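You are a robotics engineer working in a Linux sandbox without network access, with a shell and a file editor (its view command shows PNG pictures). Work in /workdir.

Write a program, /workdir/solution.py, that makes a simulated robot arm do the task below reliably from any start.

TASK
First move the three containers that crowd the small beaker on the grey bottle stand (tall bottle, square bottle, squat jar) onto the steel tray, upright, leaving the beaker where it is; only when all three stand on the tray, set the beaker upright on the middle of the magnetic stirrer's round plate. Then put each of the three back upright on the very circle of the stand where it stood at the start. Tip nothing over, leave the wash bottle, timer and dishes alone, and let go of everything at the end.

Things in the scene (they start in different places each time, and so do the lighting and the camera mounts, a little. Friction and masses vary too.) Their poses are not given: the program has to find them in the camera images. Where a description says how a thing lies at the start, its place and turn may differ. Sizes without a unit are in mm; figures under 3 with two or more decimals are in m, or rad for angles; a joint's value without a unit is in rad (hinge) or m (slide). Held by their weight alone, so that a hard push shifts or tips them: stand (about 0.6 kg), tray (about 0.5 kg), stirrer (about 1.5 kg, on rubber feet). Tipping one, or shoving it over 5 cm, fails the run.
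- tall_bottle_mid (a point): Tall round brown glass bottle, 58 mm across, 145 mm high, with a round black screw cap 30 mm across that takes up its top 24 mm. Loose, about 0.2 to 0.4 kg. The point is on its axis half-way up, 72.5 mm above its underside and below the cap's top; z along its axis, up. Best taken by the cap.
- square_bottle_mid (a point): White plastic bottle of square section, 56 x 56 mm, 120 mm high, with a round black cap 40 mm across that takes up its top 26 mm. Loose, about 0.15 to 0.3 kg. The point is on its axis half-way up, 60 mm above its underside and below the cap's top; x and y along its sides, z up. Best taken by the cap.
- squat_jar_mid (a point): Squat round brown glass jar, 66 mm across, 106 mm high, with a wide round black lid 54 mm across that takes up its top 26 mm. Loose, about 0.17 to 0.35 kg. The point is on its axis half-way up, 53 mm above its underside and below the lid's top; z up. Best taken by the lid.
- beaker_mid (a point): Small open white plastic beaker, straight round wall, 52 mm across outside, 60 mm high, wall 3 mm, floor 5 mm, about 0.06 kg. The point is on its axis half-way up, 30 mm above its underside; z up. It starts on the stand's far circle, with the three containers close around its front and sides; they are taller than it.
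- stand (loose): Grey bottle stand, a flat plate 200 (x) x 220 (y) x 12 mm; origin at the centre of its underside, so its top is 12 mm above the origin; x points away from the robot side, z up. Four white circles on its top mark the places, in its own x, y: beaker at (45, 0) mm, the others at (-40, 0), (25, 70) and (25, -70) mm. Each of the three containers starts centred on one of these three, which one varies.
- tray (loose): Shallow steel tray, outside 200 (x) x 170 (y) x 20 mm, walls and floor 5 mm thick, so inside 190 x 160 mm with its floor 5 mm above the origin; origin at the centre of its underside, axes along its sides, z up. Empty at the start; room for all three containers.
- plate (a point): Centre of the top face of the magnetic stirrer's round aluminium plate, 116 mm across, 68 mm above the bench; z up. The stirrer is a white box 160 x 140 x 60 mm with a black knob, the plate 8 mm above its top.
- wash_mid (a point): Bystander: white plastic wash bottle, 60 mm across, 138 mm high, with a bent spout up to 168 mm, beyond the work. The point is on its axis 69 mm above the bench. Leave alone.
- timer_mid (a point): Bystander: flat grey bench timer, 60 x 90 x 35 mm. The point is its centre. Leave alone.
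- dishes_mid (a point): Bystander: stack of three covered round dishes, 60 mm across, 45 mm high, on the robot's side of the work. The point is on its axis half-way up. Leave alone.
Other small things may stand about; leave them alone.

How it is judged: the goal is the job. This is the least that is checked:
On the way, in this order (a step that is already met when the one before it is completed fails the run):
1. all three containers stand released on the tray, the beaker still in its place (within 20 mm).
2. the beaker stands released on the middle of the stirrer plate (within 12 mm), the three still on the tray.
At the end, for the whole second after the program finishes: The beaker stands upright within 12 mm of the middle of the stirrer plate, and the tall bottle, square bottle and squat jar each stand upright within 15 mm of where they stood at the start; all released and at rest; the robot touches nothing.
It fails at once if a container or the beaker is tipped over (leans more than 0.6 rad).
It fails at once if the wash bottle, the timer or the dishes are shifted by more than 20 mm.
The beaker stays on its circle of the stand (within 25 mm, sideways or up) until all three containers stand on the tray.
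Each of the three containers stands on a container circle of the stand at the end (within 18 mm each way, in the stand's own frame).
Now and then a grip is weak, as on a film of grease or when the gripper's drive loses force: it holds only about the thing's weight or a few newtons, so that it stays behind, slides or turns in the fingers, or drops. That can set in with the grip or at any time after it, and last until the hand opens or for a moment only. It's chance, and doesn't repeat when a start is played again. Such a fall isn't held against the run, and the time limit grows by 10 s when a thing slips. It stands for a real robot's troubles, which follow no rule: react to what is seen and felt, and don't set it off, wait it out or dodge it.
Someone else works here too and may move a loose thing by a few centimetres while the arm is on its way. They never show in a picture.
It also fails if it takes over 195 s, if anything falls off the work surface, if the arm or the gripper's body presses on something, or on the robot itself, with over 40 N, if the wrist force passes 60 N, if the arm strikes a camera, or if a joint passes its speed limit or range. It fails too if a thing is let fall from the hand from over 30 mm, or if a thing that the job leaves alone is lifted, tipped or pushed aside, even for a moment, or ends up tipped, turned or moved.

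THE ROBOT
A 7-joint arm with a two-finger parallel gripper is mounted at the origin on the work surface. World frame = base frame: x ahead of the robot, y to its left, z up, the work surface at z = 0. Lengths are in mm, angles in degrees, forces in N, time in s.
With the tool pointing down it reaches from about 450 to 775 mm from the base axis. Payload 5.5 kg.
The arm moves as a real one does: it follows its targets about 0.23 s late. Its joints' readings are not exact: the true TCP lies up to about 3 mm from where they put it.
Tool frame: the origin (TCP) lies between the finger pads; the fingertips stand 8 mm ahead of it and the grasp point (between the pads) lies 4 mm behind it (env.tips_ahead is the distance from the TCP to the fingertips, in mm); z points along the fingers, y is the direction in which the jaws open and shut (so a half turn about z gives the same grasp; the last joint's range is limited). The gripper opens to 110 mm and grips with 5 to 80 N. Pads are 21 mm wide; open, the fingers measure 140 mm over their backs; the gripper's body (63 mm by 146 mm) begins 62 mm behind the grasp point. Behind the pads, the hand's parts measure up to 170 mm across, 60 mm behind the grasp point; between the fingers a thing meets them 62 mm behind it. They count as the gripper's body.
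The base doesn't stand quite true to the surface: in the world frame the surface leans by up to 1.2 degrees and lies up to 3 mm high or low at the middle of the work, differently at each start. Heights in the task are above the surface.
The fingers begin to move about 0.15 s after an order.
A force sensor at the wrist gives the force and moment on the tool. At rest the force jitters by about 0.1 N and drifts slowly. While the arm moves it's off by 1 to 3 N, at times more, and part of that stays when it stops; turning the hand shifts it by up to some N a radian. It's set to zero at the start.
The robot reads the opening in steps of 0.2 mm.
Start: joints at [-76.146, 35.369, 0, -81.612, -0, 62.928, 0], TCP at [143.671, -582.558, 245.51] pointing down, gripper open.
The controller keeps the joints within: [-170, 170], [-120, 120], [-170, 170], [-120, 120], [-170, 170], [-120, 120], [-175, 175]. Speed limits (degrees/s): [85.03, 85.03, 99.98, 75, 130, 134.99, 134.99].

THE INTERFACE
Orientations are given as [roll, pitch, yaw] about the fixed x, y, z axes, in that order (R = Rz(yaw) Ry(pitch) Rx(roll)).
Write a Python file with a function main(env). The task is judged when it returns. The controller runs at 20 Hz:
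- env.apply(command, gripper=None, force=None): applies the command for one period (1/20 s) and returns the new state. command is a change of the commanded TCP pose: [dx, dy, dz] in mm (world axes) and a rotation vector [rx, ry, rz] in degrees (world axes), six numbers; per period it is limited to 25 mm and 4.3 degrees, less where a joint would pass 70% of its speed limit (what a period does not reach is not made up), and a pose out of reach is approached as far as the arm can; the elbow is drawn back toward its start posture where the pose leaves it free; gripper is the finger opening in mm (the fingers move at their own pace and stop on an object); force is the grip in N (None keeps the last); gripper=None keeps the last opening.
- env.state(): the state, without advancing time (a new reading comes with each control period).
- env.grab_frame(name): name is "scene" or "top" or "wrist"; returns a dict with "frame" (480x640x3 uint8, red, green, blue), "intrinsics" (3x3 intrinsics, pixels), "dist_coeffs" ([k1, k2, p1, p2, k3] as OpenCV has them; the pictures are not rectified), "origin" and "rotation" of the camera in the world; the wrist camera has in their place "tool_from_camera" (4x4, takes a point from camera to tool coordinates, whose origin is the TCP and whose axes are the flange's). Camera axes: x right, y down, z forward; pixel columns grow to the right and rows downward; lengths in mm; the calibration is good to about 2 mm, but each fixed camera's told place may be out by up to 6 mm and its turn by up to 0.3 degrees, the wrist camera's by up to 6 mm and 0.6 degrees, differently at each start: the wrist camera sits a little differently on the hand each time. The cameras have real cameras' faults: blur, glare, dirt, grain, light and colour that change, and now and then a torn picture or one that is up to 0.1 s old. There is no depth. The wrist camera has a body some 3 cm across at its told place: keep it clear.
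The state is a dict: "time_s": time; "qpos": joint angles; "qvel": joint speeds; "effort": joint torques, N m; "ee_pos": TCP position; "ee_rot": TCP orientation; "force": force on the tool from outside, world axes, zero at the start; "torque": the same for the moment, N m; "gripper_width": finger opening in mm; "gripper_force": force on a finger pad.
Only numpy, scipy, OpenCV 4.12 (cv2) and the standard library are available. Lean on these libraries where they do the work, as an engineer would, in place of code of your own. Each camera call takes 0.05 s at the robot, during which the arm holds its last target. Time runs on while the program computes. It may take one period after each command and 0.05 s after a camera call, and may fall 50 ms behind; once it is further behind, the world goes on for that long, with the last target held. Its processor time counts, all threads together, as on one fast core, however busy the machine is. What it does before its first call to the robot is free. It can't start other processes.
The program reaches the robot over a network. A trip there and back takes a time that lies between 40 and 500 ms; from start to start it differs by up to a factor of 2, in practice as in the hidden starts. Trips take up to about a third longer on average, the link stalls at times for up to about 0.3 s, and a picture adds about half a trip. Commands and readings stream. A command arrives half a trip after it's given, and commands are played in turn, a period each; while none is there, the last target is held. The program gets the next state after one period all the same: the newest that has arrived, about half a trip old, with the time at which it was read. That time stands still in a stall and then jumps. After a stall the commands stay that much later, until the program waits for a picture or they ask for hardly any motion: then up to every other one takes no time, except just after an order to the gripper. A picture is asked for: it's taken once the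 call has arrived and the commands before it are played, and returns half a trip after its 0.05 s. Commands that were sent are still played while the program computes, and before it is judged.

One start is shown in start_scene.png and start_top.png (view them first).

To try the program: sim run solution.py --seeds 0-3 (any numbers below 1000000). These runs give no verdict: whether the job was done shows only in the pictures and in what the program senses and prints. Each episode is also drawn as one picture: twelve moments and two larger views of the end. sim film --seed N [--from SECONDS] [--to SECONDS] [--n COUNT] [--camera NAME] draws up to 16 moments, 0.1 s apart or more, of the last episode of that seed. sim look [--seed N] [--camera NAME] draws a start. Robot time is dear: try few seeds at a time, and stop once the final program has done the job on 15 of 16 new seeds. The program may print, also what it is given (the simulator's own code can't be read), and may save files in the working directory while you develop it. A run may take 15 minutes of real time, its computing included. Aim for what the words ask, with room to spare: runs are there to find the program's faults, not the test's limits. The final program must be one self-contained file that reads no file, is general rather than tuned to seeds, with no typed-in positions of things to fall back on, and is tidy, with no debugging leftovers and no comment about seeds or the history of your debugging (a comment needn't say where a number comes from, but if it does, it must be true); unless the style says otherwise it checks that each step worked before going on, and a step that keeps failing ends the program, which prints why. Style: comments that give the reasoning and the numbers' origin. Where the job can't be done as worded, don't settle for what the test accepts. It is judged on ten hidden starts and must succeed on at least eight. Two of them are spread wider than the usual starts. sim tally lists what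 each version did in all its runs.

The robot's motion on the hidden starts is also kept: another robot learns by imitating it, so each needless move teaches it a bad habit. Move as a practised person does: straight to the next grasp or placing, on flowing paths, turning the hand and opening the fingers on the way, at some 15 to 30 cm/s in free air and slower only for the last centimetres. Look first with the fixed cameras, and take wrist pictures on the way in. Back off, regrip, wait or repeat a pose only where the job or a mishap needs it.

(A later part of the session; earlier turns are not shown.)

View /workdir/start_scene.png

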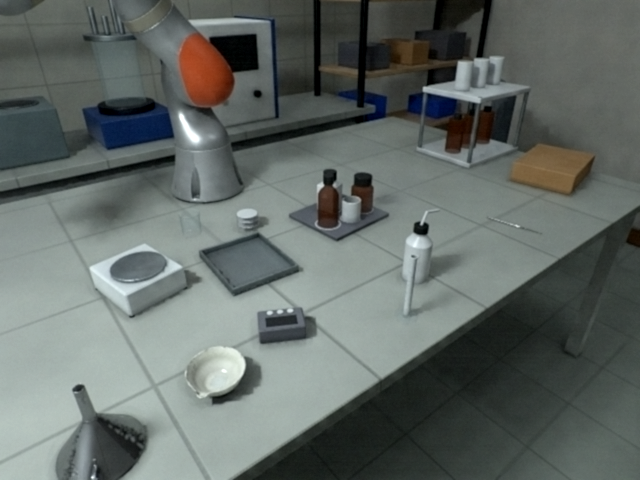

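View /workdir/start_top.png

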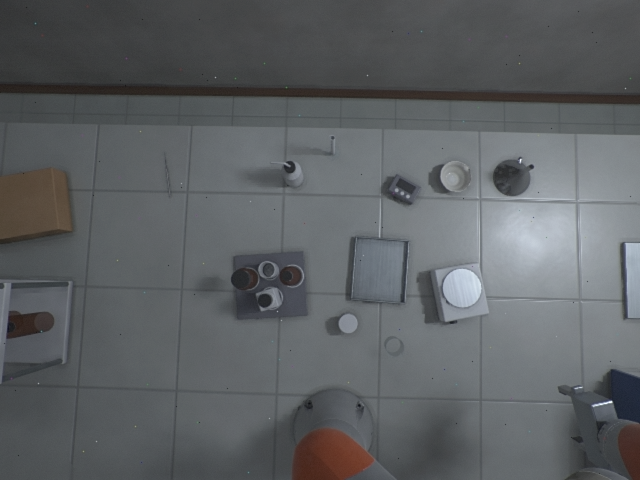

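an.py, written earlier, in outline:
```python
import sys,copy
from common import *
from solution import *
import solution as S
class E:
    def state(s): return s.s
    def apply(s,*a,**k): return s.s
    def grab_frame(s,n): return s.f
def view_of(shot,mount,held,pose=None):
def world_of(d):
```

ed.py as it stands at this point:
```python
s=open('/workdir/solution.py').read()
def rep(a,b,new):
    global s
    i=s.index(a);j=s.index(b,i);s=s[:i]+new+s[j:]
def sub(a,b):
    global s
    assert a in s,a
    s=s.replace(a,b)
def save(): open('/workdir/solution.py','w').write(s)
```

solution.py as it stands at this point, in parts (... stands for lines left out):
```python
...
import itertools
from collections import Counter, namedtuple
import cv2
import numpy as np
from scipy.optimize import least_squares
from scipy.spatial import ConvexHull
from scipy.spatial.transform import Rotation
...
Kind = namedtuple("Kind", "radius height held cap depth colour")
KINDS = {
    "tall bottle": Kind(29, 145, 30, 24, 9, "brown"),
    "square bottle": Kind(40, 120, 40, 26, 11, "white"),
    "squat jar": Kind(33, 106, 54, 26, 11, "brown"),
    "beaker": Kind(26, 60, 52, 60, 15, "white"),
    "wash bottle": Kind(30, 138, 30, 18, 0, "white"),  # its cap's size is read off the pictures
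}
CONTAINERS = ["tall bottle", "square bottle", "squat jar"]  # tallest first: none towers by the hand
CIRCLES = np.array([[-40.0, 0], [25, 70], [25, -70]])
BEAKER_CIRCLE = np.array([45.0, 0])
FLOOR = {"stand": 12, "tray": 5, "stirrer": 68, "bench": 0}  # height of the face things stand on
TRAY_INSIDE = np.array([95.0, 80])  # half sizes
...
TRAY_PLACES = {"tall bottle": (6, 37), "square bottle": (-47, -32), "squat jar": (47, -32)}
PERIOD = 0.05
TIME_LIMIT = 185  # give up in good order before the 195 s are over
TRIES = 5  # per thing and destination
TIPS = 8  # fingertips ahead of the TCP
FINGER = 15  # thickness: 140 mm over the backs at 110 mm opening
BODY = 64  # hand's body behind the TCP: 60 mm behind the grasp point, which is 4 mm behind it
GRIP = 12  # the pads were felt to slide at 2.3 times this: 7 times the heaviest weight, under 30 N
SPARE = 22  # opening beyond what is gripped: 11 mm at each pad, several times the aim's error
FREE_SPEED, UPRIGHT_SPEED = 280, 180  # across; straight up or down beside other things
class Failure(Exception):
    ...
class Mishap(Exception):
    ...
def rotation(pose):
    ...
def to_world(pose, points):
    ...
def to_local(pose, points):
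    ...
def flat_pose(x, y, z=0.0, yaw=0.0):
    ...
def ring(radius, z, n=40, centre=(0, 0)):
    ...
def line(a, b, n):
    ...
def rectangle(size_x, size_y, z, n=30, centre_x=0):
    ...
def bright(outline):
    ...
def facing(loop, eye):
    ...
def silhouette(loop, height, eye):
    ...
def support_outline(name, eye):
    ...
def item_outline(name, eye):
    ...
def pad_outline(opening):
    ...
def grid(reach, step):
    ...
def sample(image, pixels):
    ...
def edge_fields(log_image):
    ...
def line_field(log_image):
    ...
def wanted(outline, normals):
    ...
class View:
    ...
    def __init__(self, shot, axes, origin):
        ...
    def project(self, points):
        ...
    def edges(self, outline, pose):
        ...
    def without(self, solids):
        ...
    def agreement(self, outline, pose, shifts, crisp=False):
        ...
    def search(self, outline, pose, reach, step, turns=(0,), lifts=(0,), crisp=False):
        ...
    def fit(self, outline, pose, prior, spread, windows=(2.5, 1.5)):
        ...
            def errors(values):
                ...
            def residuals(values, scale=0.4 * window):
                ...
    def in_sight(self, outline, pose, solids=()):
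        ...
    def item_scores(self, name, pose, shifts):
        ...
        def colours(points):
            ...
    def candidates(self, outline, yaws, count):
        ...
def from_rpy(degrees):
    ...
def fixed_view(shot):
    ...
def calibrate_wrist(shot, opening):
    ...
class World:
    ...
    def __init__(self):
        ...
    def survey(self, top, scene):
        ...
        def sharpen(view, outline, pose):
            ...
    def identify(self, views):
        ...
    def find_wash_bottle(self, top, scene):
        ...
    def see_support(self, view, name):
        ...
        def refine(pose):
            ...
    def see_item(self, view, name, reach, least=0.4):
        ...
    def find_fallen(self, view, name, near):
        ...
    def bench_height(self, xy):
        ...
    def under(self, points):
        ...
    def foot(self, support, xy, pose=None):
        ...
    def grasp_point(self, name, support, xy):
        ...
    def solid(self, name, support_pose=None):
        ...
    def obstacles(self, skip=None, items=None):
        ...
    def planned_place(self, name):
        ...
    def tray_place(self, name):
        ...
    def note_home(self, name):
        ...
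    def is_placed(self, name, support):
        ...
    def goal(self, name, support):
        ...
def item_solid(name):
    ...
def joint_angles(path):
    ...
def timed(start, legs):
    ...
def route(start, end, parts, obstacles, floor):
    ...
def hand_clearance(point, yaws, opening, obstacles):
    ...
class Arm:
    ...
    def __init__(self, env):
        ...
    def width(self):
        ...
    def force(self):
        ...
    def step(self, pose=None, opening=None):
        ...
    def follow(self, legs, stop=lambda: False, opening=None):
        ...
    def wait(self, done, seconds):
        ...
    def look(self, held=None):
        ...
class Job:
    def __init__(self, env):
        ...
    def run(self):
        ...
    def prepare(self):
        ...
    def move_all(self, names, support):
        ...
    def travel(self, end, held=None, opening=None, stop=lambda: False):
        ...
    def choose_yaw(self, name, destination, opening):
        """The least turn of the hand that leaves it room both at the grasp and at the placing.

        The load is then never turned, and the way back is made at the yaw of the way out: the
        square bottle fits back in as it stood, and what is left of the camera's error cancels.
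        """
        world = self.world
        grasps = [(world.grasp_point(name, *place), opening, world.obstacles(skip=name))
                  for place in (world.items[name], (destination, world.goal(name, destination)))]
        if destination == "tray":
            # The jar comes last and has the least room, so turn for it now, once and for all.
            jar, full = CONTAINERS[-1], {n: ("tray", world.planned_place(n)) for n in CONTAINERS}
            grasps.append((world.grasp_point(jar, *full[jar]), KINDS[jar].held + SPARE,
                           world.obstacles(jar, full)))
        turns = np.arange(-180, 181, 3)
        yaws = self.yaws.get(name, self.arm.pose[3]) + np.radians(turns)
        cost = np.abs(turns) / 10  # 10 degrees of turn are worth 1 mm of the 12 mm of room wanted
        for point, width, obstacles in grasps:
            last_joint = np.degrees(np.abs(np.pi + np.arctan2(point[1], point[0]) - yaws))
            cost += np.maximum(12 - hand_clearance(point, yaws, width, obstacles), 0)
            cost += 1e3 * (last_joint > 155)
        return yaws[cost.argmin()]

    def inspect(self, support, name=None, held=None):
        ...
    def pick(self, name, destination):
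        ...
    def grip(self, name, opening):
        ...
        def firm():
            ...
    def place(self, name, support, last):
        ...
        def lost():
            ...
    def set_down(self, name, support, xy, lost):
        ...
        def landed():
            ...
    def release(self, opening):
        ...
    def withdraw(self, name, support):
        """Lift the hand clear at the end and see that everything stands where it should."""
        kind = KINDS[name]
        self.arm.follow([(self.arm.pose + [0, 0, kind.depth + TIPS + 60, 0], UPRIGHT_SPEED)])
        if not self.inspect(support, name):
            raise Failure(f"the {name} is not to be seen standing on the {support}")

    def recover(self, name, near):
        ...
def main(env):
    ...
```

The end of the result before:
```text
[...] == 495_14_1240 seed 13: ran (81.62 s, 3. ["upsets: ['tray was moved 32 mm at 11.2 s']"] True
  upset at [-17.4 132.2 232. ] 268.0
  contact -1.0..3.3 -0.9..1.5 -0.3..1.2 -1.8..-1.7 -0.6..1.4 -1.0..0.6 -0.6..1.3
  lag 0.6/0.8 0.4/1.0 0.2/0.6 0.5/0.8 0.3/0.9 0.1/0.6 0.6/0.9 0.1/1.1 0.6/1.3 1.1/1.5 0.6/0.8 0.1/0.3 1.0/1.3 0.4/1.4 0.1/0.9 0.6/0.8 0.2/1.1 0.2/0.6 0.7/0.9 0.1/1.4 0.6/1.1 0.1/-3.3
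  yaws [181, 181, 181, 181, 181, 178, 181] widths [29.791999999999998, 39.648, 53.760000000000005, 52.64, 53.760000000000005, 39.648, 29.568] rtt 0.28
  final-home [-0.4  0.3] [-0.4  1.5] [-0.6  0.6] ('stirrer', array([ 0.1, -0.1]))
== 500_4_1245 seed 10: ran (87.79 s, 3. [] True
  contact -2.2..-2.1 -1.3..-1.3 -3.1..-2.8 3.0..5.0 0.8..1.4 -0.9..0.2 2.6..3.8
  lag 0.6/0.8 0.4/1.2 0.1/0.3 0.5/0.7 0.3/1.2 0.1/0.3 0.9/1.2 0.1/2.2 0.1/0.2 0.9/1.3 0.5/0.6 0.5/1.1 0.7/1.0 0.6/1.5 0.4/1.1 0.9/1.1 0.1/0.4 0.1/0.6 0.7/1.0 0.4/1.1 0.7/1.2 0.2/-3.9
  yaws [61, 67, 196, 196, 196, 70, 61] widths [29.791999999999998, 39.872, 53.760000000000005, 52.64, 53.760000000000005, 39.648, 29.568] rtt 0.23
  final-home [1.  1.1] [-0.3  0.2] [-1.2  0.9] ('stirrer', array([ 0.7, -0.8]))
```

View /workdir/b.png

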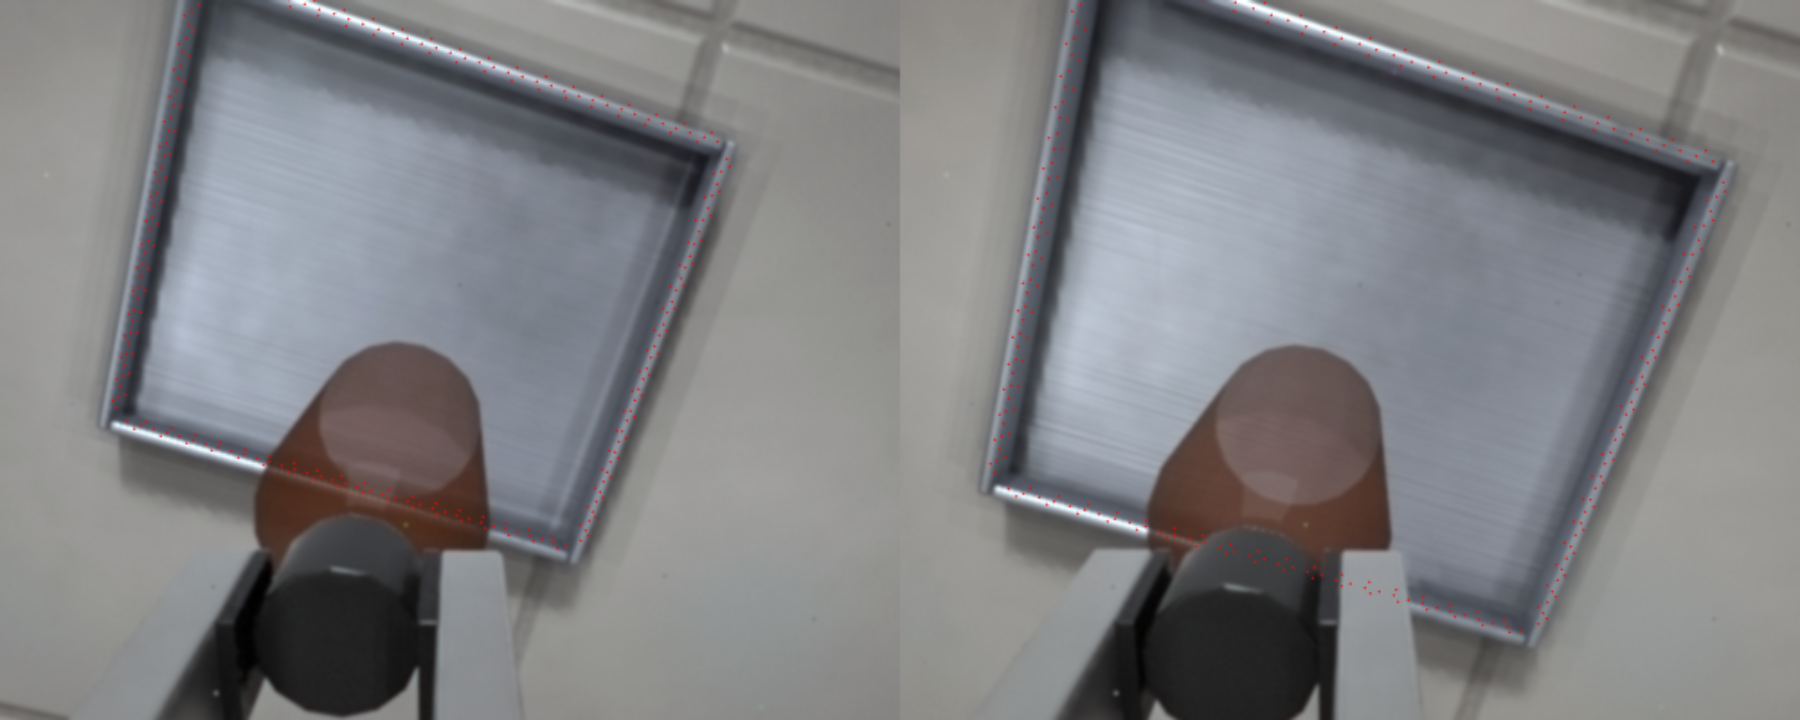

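```bash
cd /workdir; python3 an.py 466_32 1 | head -5 | cut -c1-400; cat > sl.py <<'E'
from an import *
for f in sys.argv[1:]:
    log,shots,ev=pickle.load(open(f,'rb'));o=[]
    for e in ev:
        if e['n']=='place':
            L=[r for c,g,r in log[e['i0']:e['i1']]];k=[i for i,(c,g,r) in enumerate(log[e['i0']:e['i1']]) if g is not None];L=L[:k[0] if k else None]
            o.append('%.1f/%.1f'%(min(r['gripper_force'] for r in L),np.ptp([r['gripper_width'] for r in L])))
    print(f,*o)
E
python3 sl.py d/r*.pkl old/r*.pkl; sim tally
```

View /workdir/a.png

```text
4.0 ['stand', 'tall bottle'] {} True 1 [ 427.6 -360.9   -1.8] [-0.  -0.2 11.9] lag [-0.5 -0.3  0.9] yaw137 ('beak', [44.5, 0.7]) ('tall', [23.2, -68.9]) ('squa', [22.5, 75.0]) ('squa', [-50.0, 10.0])
10.6 ['tray'] {'held': 'tall bottle'} True 1 [592.4 371.3  -4.8] [ 0.1 -0.1  3.2] lag [-0.1 -0.2  0.8] yaw137
12.1 ['tray'] {'held': 'tall bottle'} True 1 [592.5 371.1  -4.7] [ 0.1 -0.1  3.2] lag [-0.1 -0.   0.2] yaw137
    36.2:-3 35.8:-3 35.2:-3 34.1:-3 32.9:-3 31.3:-2 29.2:-3 27.1:-3 25.8:-3 20.6:-3 18.5:-3 18.5:-3 11.7:-3 8.9:-4 6.9:-4 5.2:-4 3.2:-4 1.5:-4 -1.7:-2 -1.7:-2 -1.7:-1 -1.7:-1 -1.7:1 -1.7:3 -1.9:5 -2.0:11 -2.0:15 -2.1:1 -2.7:-0 -3.0:-0
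16.8 ['stand', 'square bottle'] {} True 1 [ 425.3 -362.3   -2. ] [-0.  -0.3 11.8] lag [0.1 0.1 0.5] yaw140 ('beak', [45.0, 0.5]) ('squa', [25.1, 71.4]) ('squa', [-48.6, 5.8])
d/r443_23_1239.pkl 12.0/0.0 12.0/0.0 12.0/0.0 12.0/0.0 12.0/0.0 12.0/0.0 12.0/0.0
d/r449_42_1225.pkl 12.0/0.0 12.0/0.0 12.0/0.0 12.0/0.0 12.0/0.0 12.0/0.0 12.0/0.0
d/r449_8_1235.pkl 12.0/0.0 12.0/0.0 12.0/0.0 12.0/0.0 12.0/0.0 12.0/0.0 12.0/0.0
d/r461_11_1238.pkl 12.0/0.0 12.0/0.0 12.0/0.0 12.0/0.0 12.0/0.0 12.0/0.0 12.0/0.0
d/r466_32_1229.pkl 12.0/0.0 12.0/0.0 12.0/0.0 12.0/0.0 12.0/0.0 12.0/0.0 12.0/0.0
d/r473_31_1238.pkl 12.0/0.0 12.0/0.0 12.0/0.0 12.0/0.0 12.0/0.0 12.0/0.0 12.0/0.0
d/r495_14_1240.pkl 12.0/0.2 12.0/0.0 12.0/0.0 12.0/0.0 12.0/0.0 12.0/0.0 12.0/0.0
d/r500_4_1245.pkl 12.0/0.0 12.0/0.0 12.0/0.0 12.0/0.2 12.0/0.0 12.0/0.0 12.0/0.2
old/r431_-5_1216.pkl 12.0/0.0 12.0/0.0 12.0/0.0 12.0/0.0 12.0/0.0 12.0/0.0 11.9/0.0
old/r446_16_1234.pkl 12.0/0.2 11.9/0.2 12.0/0.2 12.0/0.0 12.0/0.0
old/r453_23_1237.pkl 12.0/0.0 12.0/0.0 12.0/0.0 12.0/0.0 12.0/0.0 12.0/0.0 12.0/0.2
old/r456_14_1223.pkl 12.0/0.0 12.0/0.0 12.0/0.0 12.0/0.4 12.0/0.0 12.0/0.0 12.0/0.0
old/r462_14_1240.pkl 12.0/0.0 12.0/0.2 12.0/0.0 12.0/0.2 12.0/0.0 12.0/0.0 12.0/0.0
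old/r464_0_1214.pkl 20.0/0.0 20.0/0.0 20.0/0.0 20.0/0.0 20.0/0.0 19.9/0.0 19.9/0.0
old/r466_25_1234.pkl 11.9/0.0 12.0/0.0 12.0/0.0 12.0/0.0
old/r486_34_1229.pkl 12.0/0.2 12.0/0.0 12.0/0.0 12.0/0.0 12.0/0.0 12.0/0.0 12.0/0.0
old/r501_5_1229.pkl 12.0/0.0 12.0/0.0 12.0/0.0 12.0/0.7 12.0/0.0 12.0/0.0 12.0/0.0
version 1, probe.py: 16 runs, on seeds 0-15; peak wrist force 0 N, highest fall 0 mm, largest shift of a thing to be left alone 0 mm
version 2, ex.py: 3 runs, on seeds 3,7,9; peak wrist force 2 N, highest fall 0 mm, largest shift of a thing to be left alone 0 mm
version 3, dev.py: 2 runs, on seeds 0-1; peak wrist force 48 N, highest fall 0 mm, largest shift of a thing to be left alone 3 mm
version 4, dev.py: 4 runs, on seeds 1-4; peak wrist force 29 N, highest fall 0 mm, largest shift of a thing to be left alone 791 mm
version 5, dev.py: 4 runs, on seeds 5-8; peak wrist force 30 N, highest fall 0 mm, largest shift of a thing to be left alone 14 mm
version 6, dev.py: 8 runs, on seeds 9-16; peak wrist force 29 N, highest fall 0 mm, largest shift of a thing to be left alone 12 mm
The program as it stands hasn't run.
```

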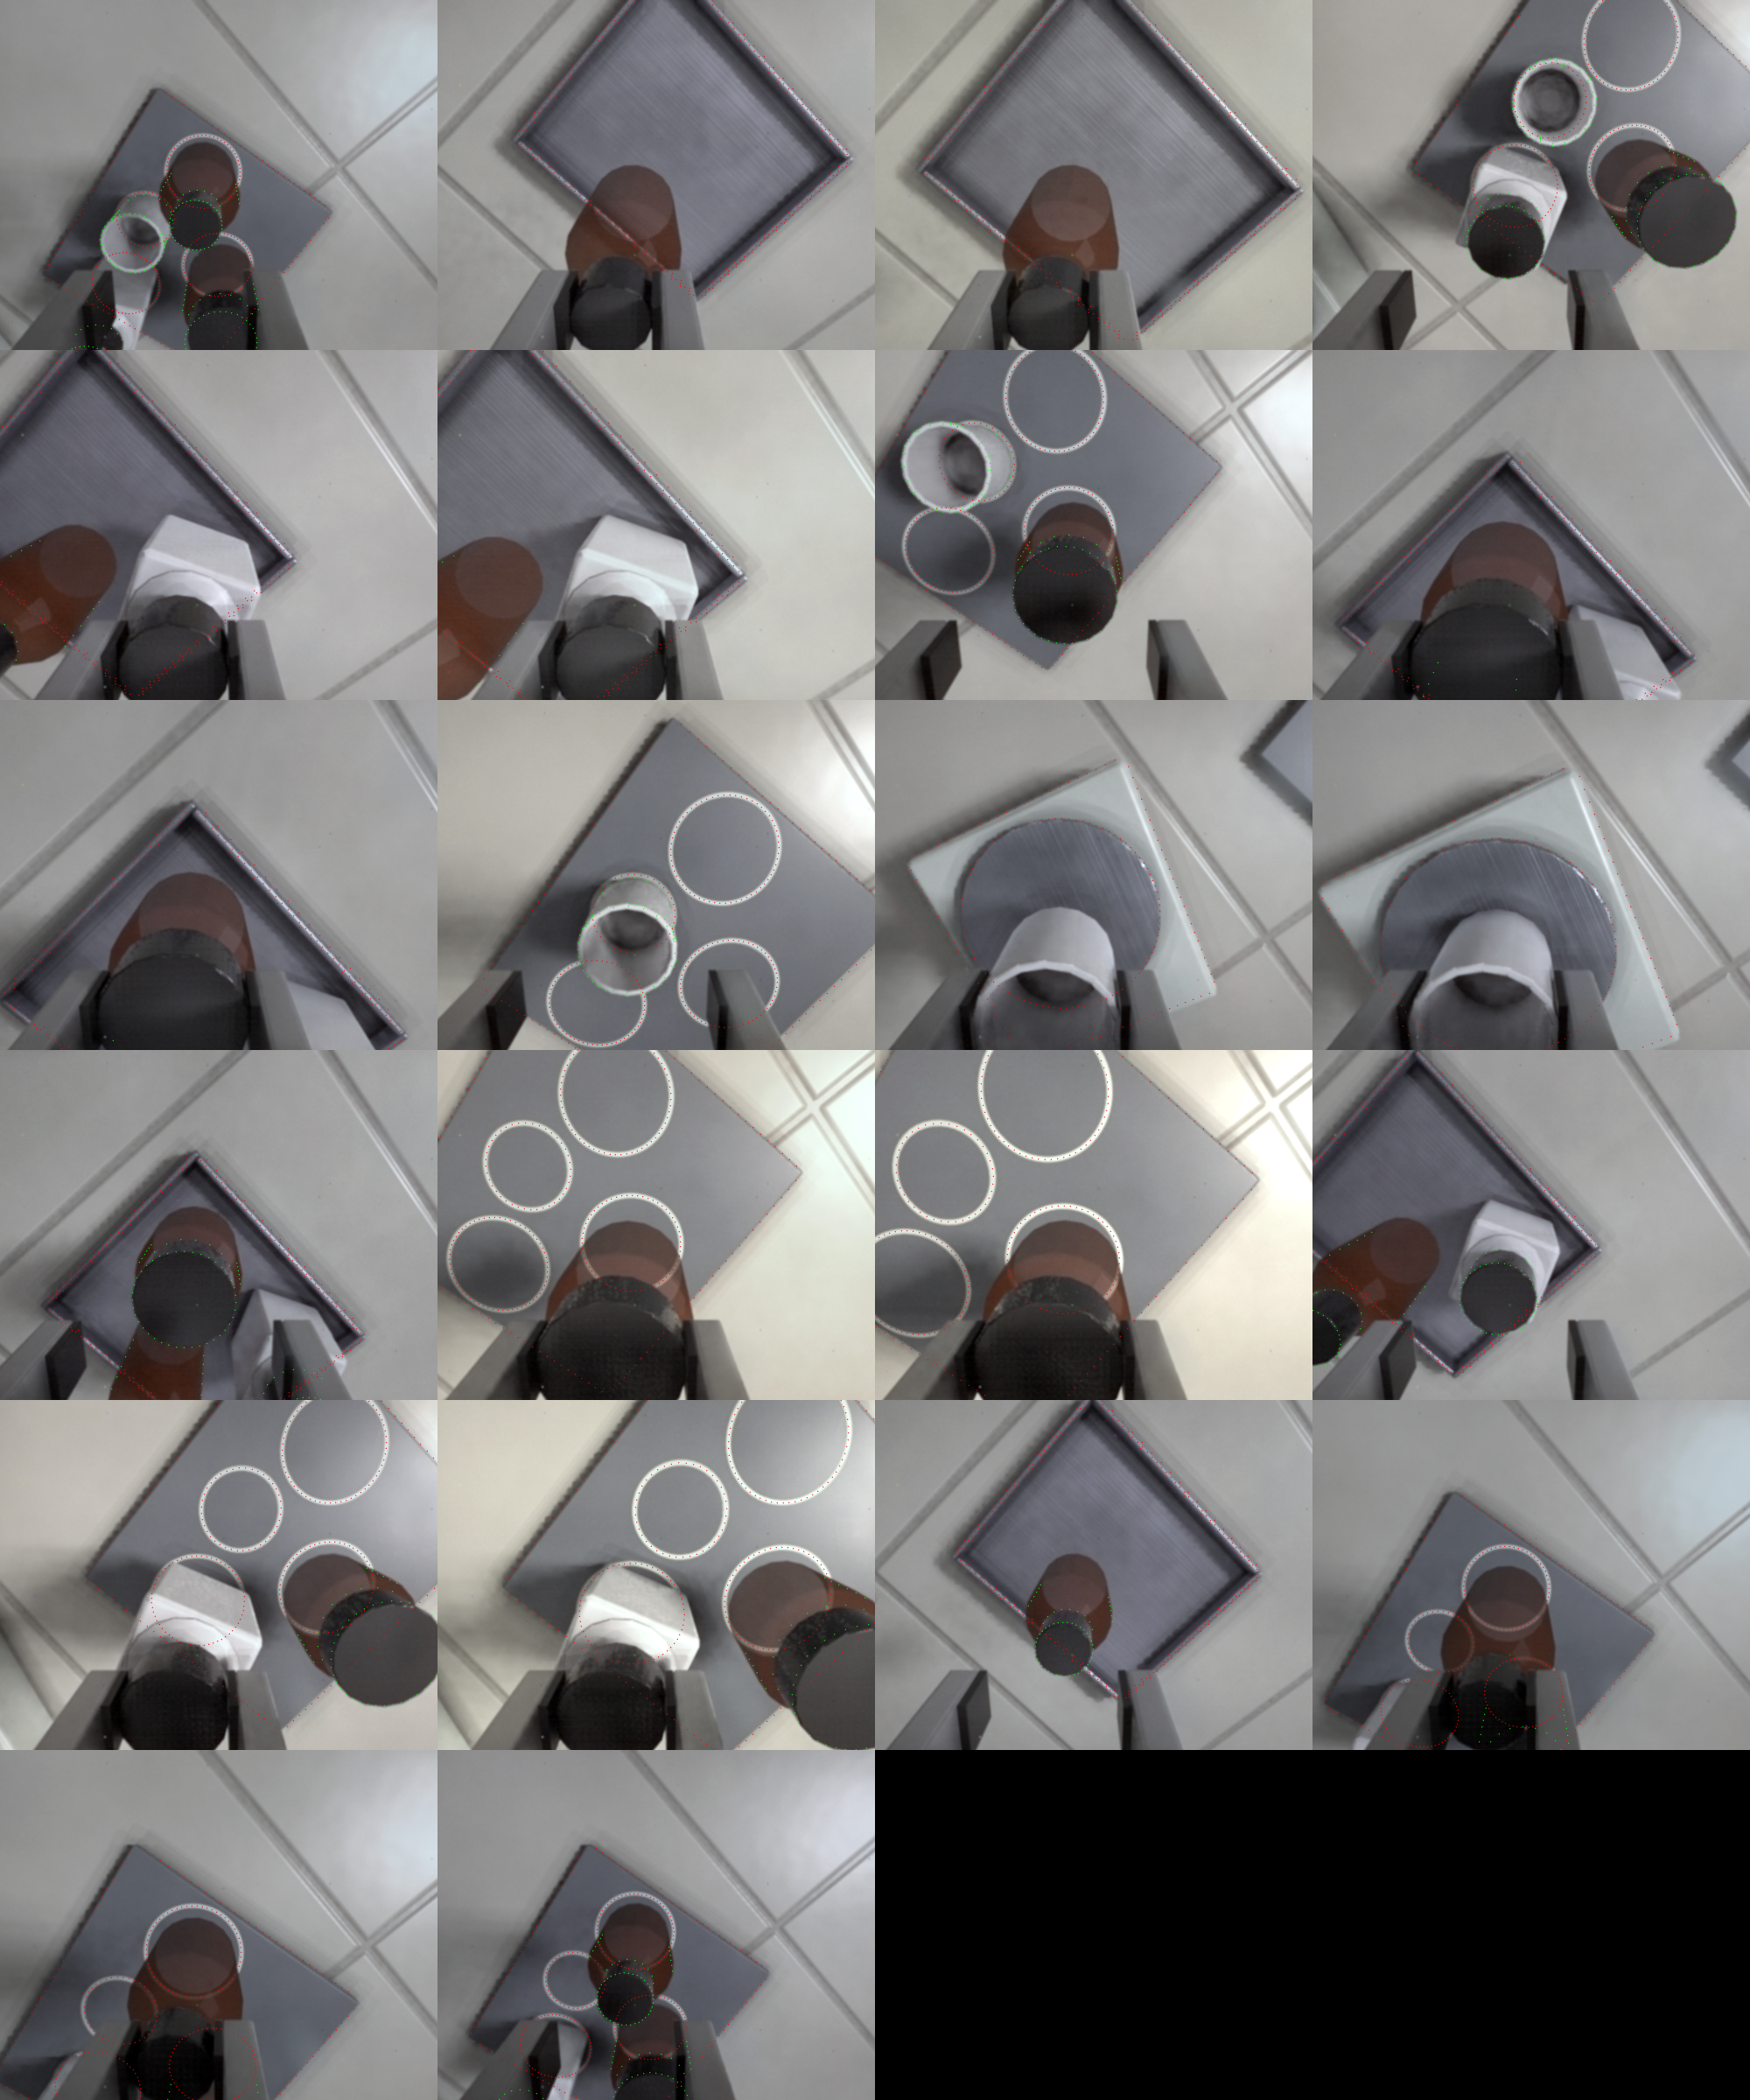

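```bash
cd /workdir; python3 - <<'E'
from ed import *
sub('''            cost += 1e3 * (last_joint > 155)''','''            cost += np.maximum(last_joint - 115, 0) / 5 + 1e3 * (last_joint > 160)  # it ends at 175''')
sub('''        self.arm.follow([(self.arm.pose + [0, 0, kind.depth + TIPS + 60, 0], UPRIGHT_SPEED)])''','''        above = self.arm.pose + [0, 0, kind.depth + TIPS + 60, 0]
        self.arm.follow([(above - [0, 0, 10, 0], UPRIGHT_SPEED), (above, 55)])''')
save()
E
cat > inj.py <<'E'
_plans=[{1:2,3:2,6:('hover',),8:2},{3:('mid',),5:('mid',),8:('hover',)}]
_oa=_Env.apply
def _apply(s,c,gripper=None,force=None):
    if not hasattr(s,'n'): s.n=0;s.k=None;s.f=None;s.plan=_plans[int(s.shots[1][1]['origin'][0])<460]
    if gripper==0: s.n+=1;s.k=0;s.f=None;s.way=0;s.w=None
    elif gripper is not None: s.k=None
    elif s.k is not None and s.n in s.plan:
        p=s.plan[s.n];moving=any(abs(x)>0 for x in c);s.k+=moving;s.way+=np.hypot(c[0],c[1])
        go=s.k>=2 if p==2 else s.way>250 if p==('mid',) else (s.way>100 and np.hypot(c[0],c[1])<.5)
        if s.f is None and go: s.f=0;gripper=s.e.state()['gripper_width']+3;print('inject',s.n,p,s.e.state()['time_s'])
        elif s.f is not None:
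            s.f+=1
            if s.f==(11 if p==2 else 4): gripper=0
    return _oa(s,c,gripper,force)
_Env.apply=_apply
E
mv d/r*.pkl old/; cat solution.py rec.py inj.py > devi.py; sim run devi.py --seeds 5,6,12 | tee -a runs.log
```

```text
seed 5: ran (46.17 s, 2.48 s of it while the program computed)
  peaks (forces smoothed over 0.04 s; joint_speed as a share of its limit): {'wrist_N': 26.17, 'joint_speed': 0.6}
  printed:
    The squat jar starts 10 mm off its circle and goes back 8 mm off it.
    inject 3 ('mid',) 28.0
    30.4 s: the squat jar slipped from the hand
    Stopped: the squat jar is not to be seen standing anywhere near.
    rec 456_14_1223
seed 6: ran (40.2 s, 2.27 s of it while the program computed)
  peaks (forces smoothed over 0.04 s; joint_speed as a share of its limit): {'wrist_N': 22.63, 'joint_speed': 0.44}
  printed:
    inject 1 2 7.1583
    9.6 s: the tall bottle slipped from the hand
    inject 3 2 21.1833
    23.7 s: the square bottle slipped from the hand
    Stopped: the tray is not to be seen.
    rec 501_5_1229
seed 12: ran (37.04 s, 1.87 s of it while the program computed)
  peaks (forces smoothed over 0.04 s; joint_speed as a share of its limit): {'wrist_N': 24.82, 'joint_speed': 0.55}
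  printed:
    inject 3 ('mid',) 32.5833
    Stopped: the squat jar is not to be seen standing anywhere near.
    rec 449_42_1225
seed 5 drawn, picture: /workdir/pics/film_40_5.png
seed 6 drawn, picture: /workdir/pics/film_40_6.png
seed 12 drawn, picture: /workdir/pics/film_40_12.png
3 run
```

View /workdir/pics/film_40_5.png

View /workdir/pics/film_40_12.png

```bash
cd /workdir; python3 an.py 456 | tail -4 | cut -c1-300; cp a.png b.png; python3 an.py 501 | cut -c1-300
```

View /workdir/a.png

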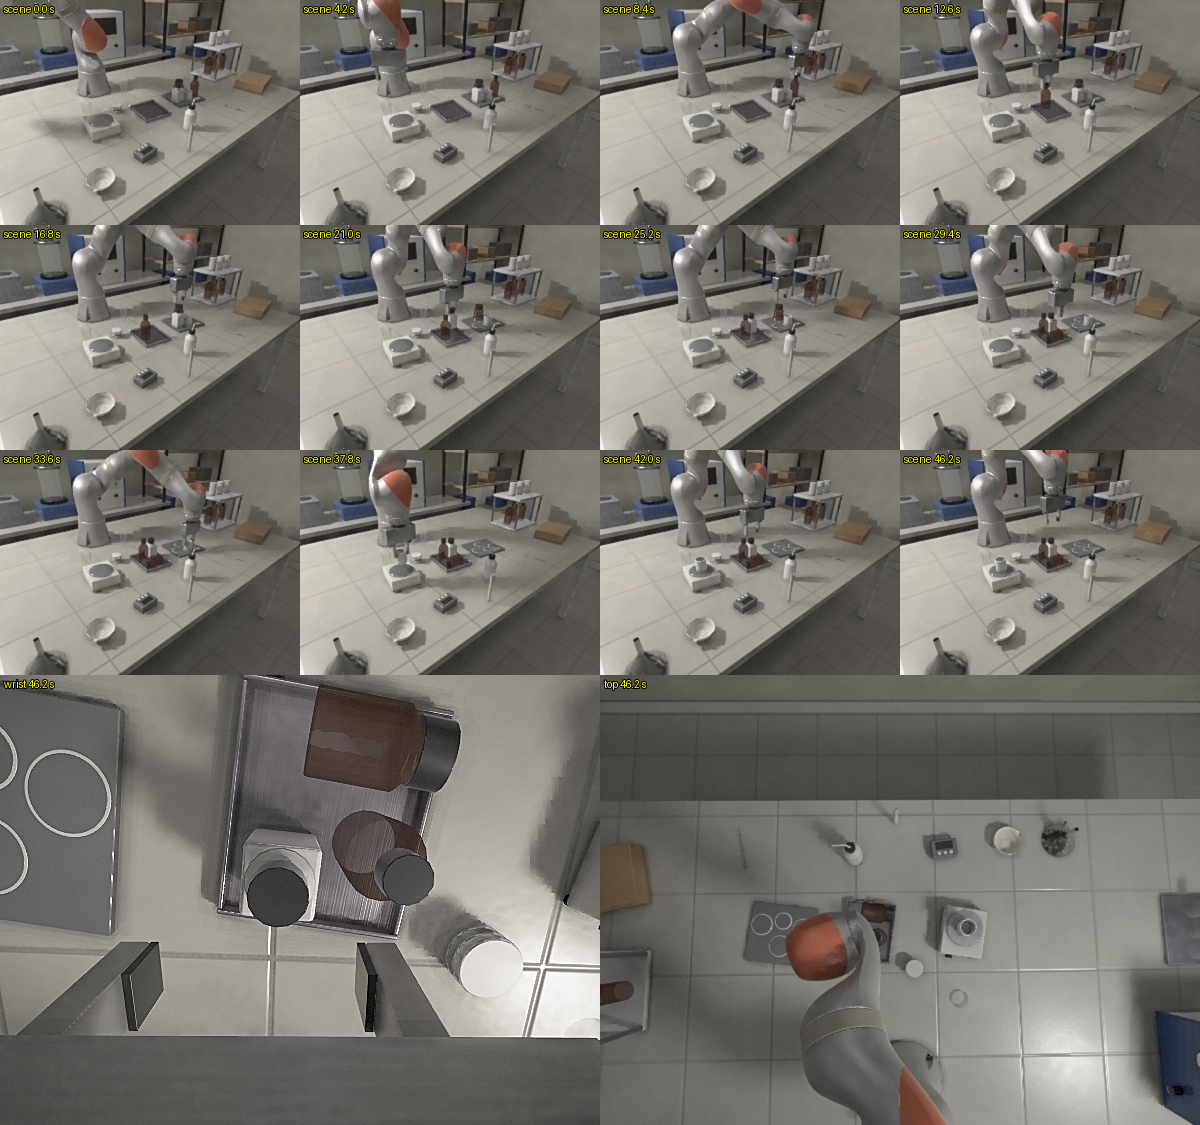

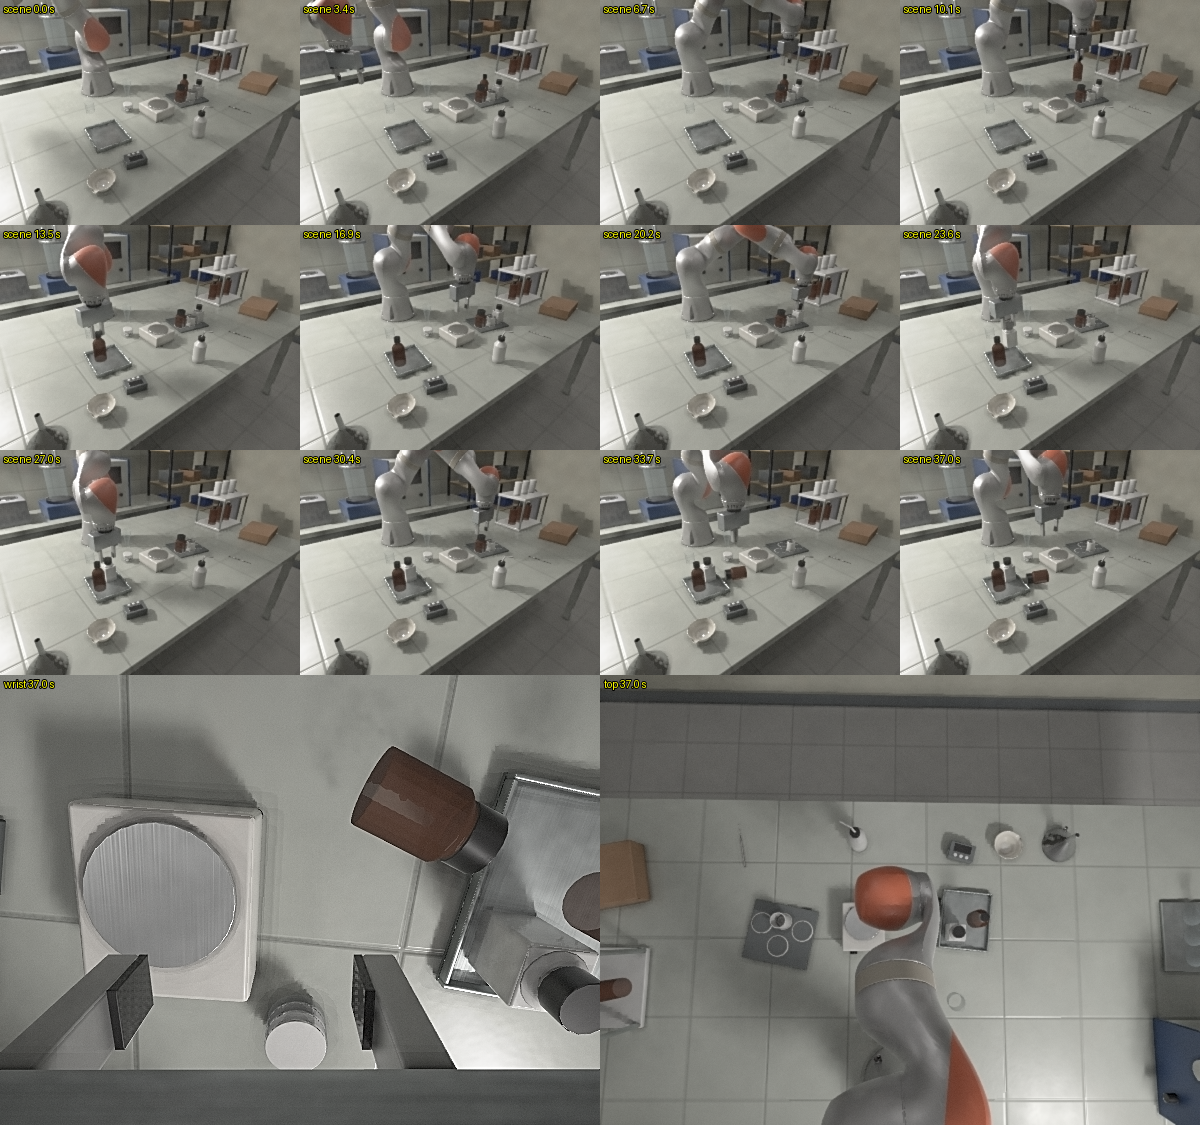

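```text
32.5 ['stand', 'beaker'] {} True 1 [478.8 417.9   3.4] [ 1.   0.3 -8. ] lag [-0.  -0.8  1.5] yaw182 ('beak', [45.1, -0.6])
37.6 ['stirrer'] {'held': 'beaker'} True 1 [ 493.4 -198.    -8.1] [ 0.3 -0.4 -9.8] lag [-0.   0.2  0.5] yaw182
39.1 ['stirrer'] {'held': 'beaker'} True 1 [ 494.1 -197.9   -8. ] [ 0.3 -0.4 -9.9] lag [ 0.3 -0.   0.9] yaw182
42.8 ['tray', 'squat jar'] {} False 3 [449.5 126.8  -0.9] [ 0.2  0.1 -7.2] lag [-0. -0.  0.] yaw182 ('tall', [5.8, -37.2]) ('squa', [-47.3, 32.0]) ('squa', [-45.5, 35.2])
5.6 ['stand', 'tall bottle'] {} True 1 [488.4 198.3   2.9] [ 0.1  0.1 -4.9] lag [-0.3 -0.6  1. ] yaw188 ('beak', [46.4, -0.9]) ('tall', [27.7, -71.4]) ('squa', [-40.0, -7.5]) ('squa', [27.5, 57.5])
10.9 ['stand', 'tall bottle'] {} True 1 [488.7 198.1   2.8] [ 0.1  0.1 -4.9] lag [ 0.1 -0.2  0.5] yaw188 ('beak', [46.5, -0.9]) ('squa', [-40.0, -7.5]) ('squa', [27.5, 57.5]) ('tall', [27.8, -71.3])
15.1 ['tray'] {'held': 'tall bottle'} True 1 [ 574.7 -126.5    1.2] [-0.   0.8 -3.4] lag [-0.1  0.1  0.3] yaw188
16.6 ['tray'] {'held': 'tall bottle'} True 1 [ 575.3 -126.4    1.4] [-0.1  0.8 -3.5] lag [ 0.2 -0.   0.9] yaw188
19.6 ['stand', 'square bottle'] {} True 1 [487.8 197.3   2.7] [ 0.2  0.1 -4.9] lag [ 0.3 -0.8  1.1] yaw185 ('beak', [45.9, -0.6]) ('squa', [-38.5, -0.6]) ('squa', [26.8, 69.4])
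24.9 ['stand', 'square bottle'] {} True 1 [487.8 197.2   2.5] [ 0.2  0.1 -4.9] lag [ 0.  -0.1  1.5] yaw185 ('beak', [46.0, -0.4]) ('squa', [26.6, 69.6]) ('squa', [-38.7, -0.3])
29.0 ['tray'] {'held': 'square bottle'} True 1 [ 575.5 -126.8    1.2] [-0.1  0.8 -3.5] lag [-0.2  0.4  1.3] yaw185 ('tall', [5.7, -37.2])
30.3 ['tray'] {'held': 'square bottle'} True 1 [ 575.5 -126.9    0.8] [-0.1  0.8 -3.5] lag [-0.1  0.   0.4] yaw185 ('tall', [5.7, -37.2])
33.3 ['stand', 'squat jar'] {} True 1 [486.8 198.1   2.5] [ 0.2  0.1 -5. ] lag [ 0.1 -0.6  0.8] yaw185 ('beak', [46.5, -0.3]) ('squa', [26.8, 69.7])
38.9 ['tray'] {'held': 'squat jar'} False 3 [ 575.5 -126.9    0.8] [-0.1  0.8 -3.5] lag [-0.1  0.  -0.2] yaw185 ('tall', [5.7, -37.2]) ('squa', [-47.1, 32.1])
```

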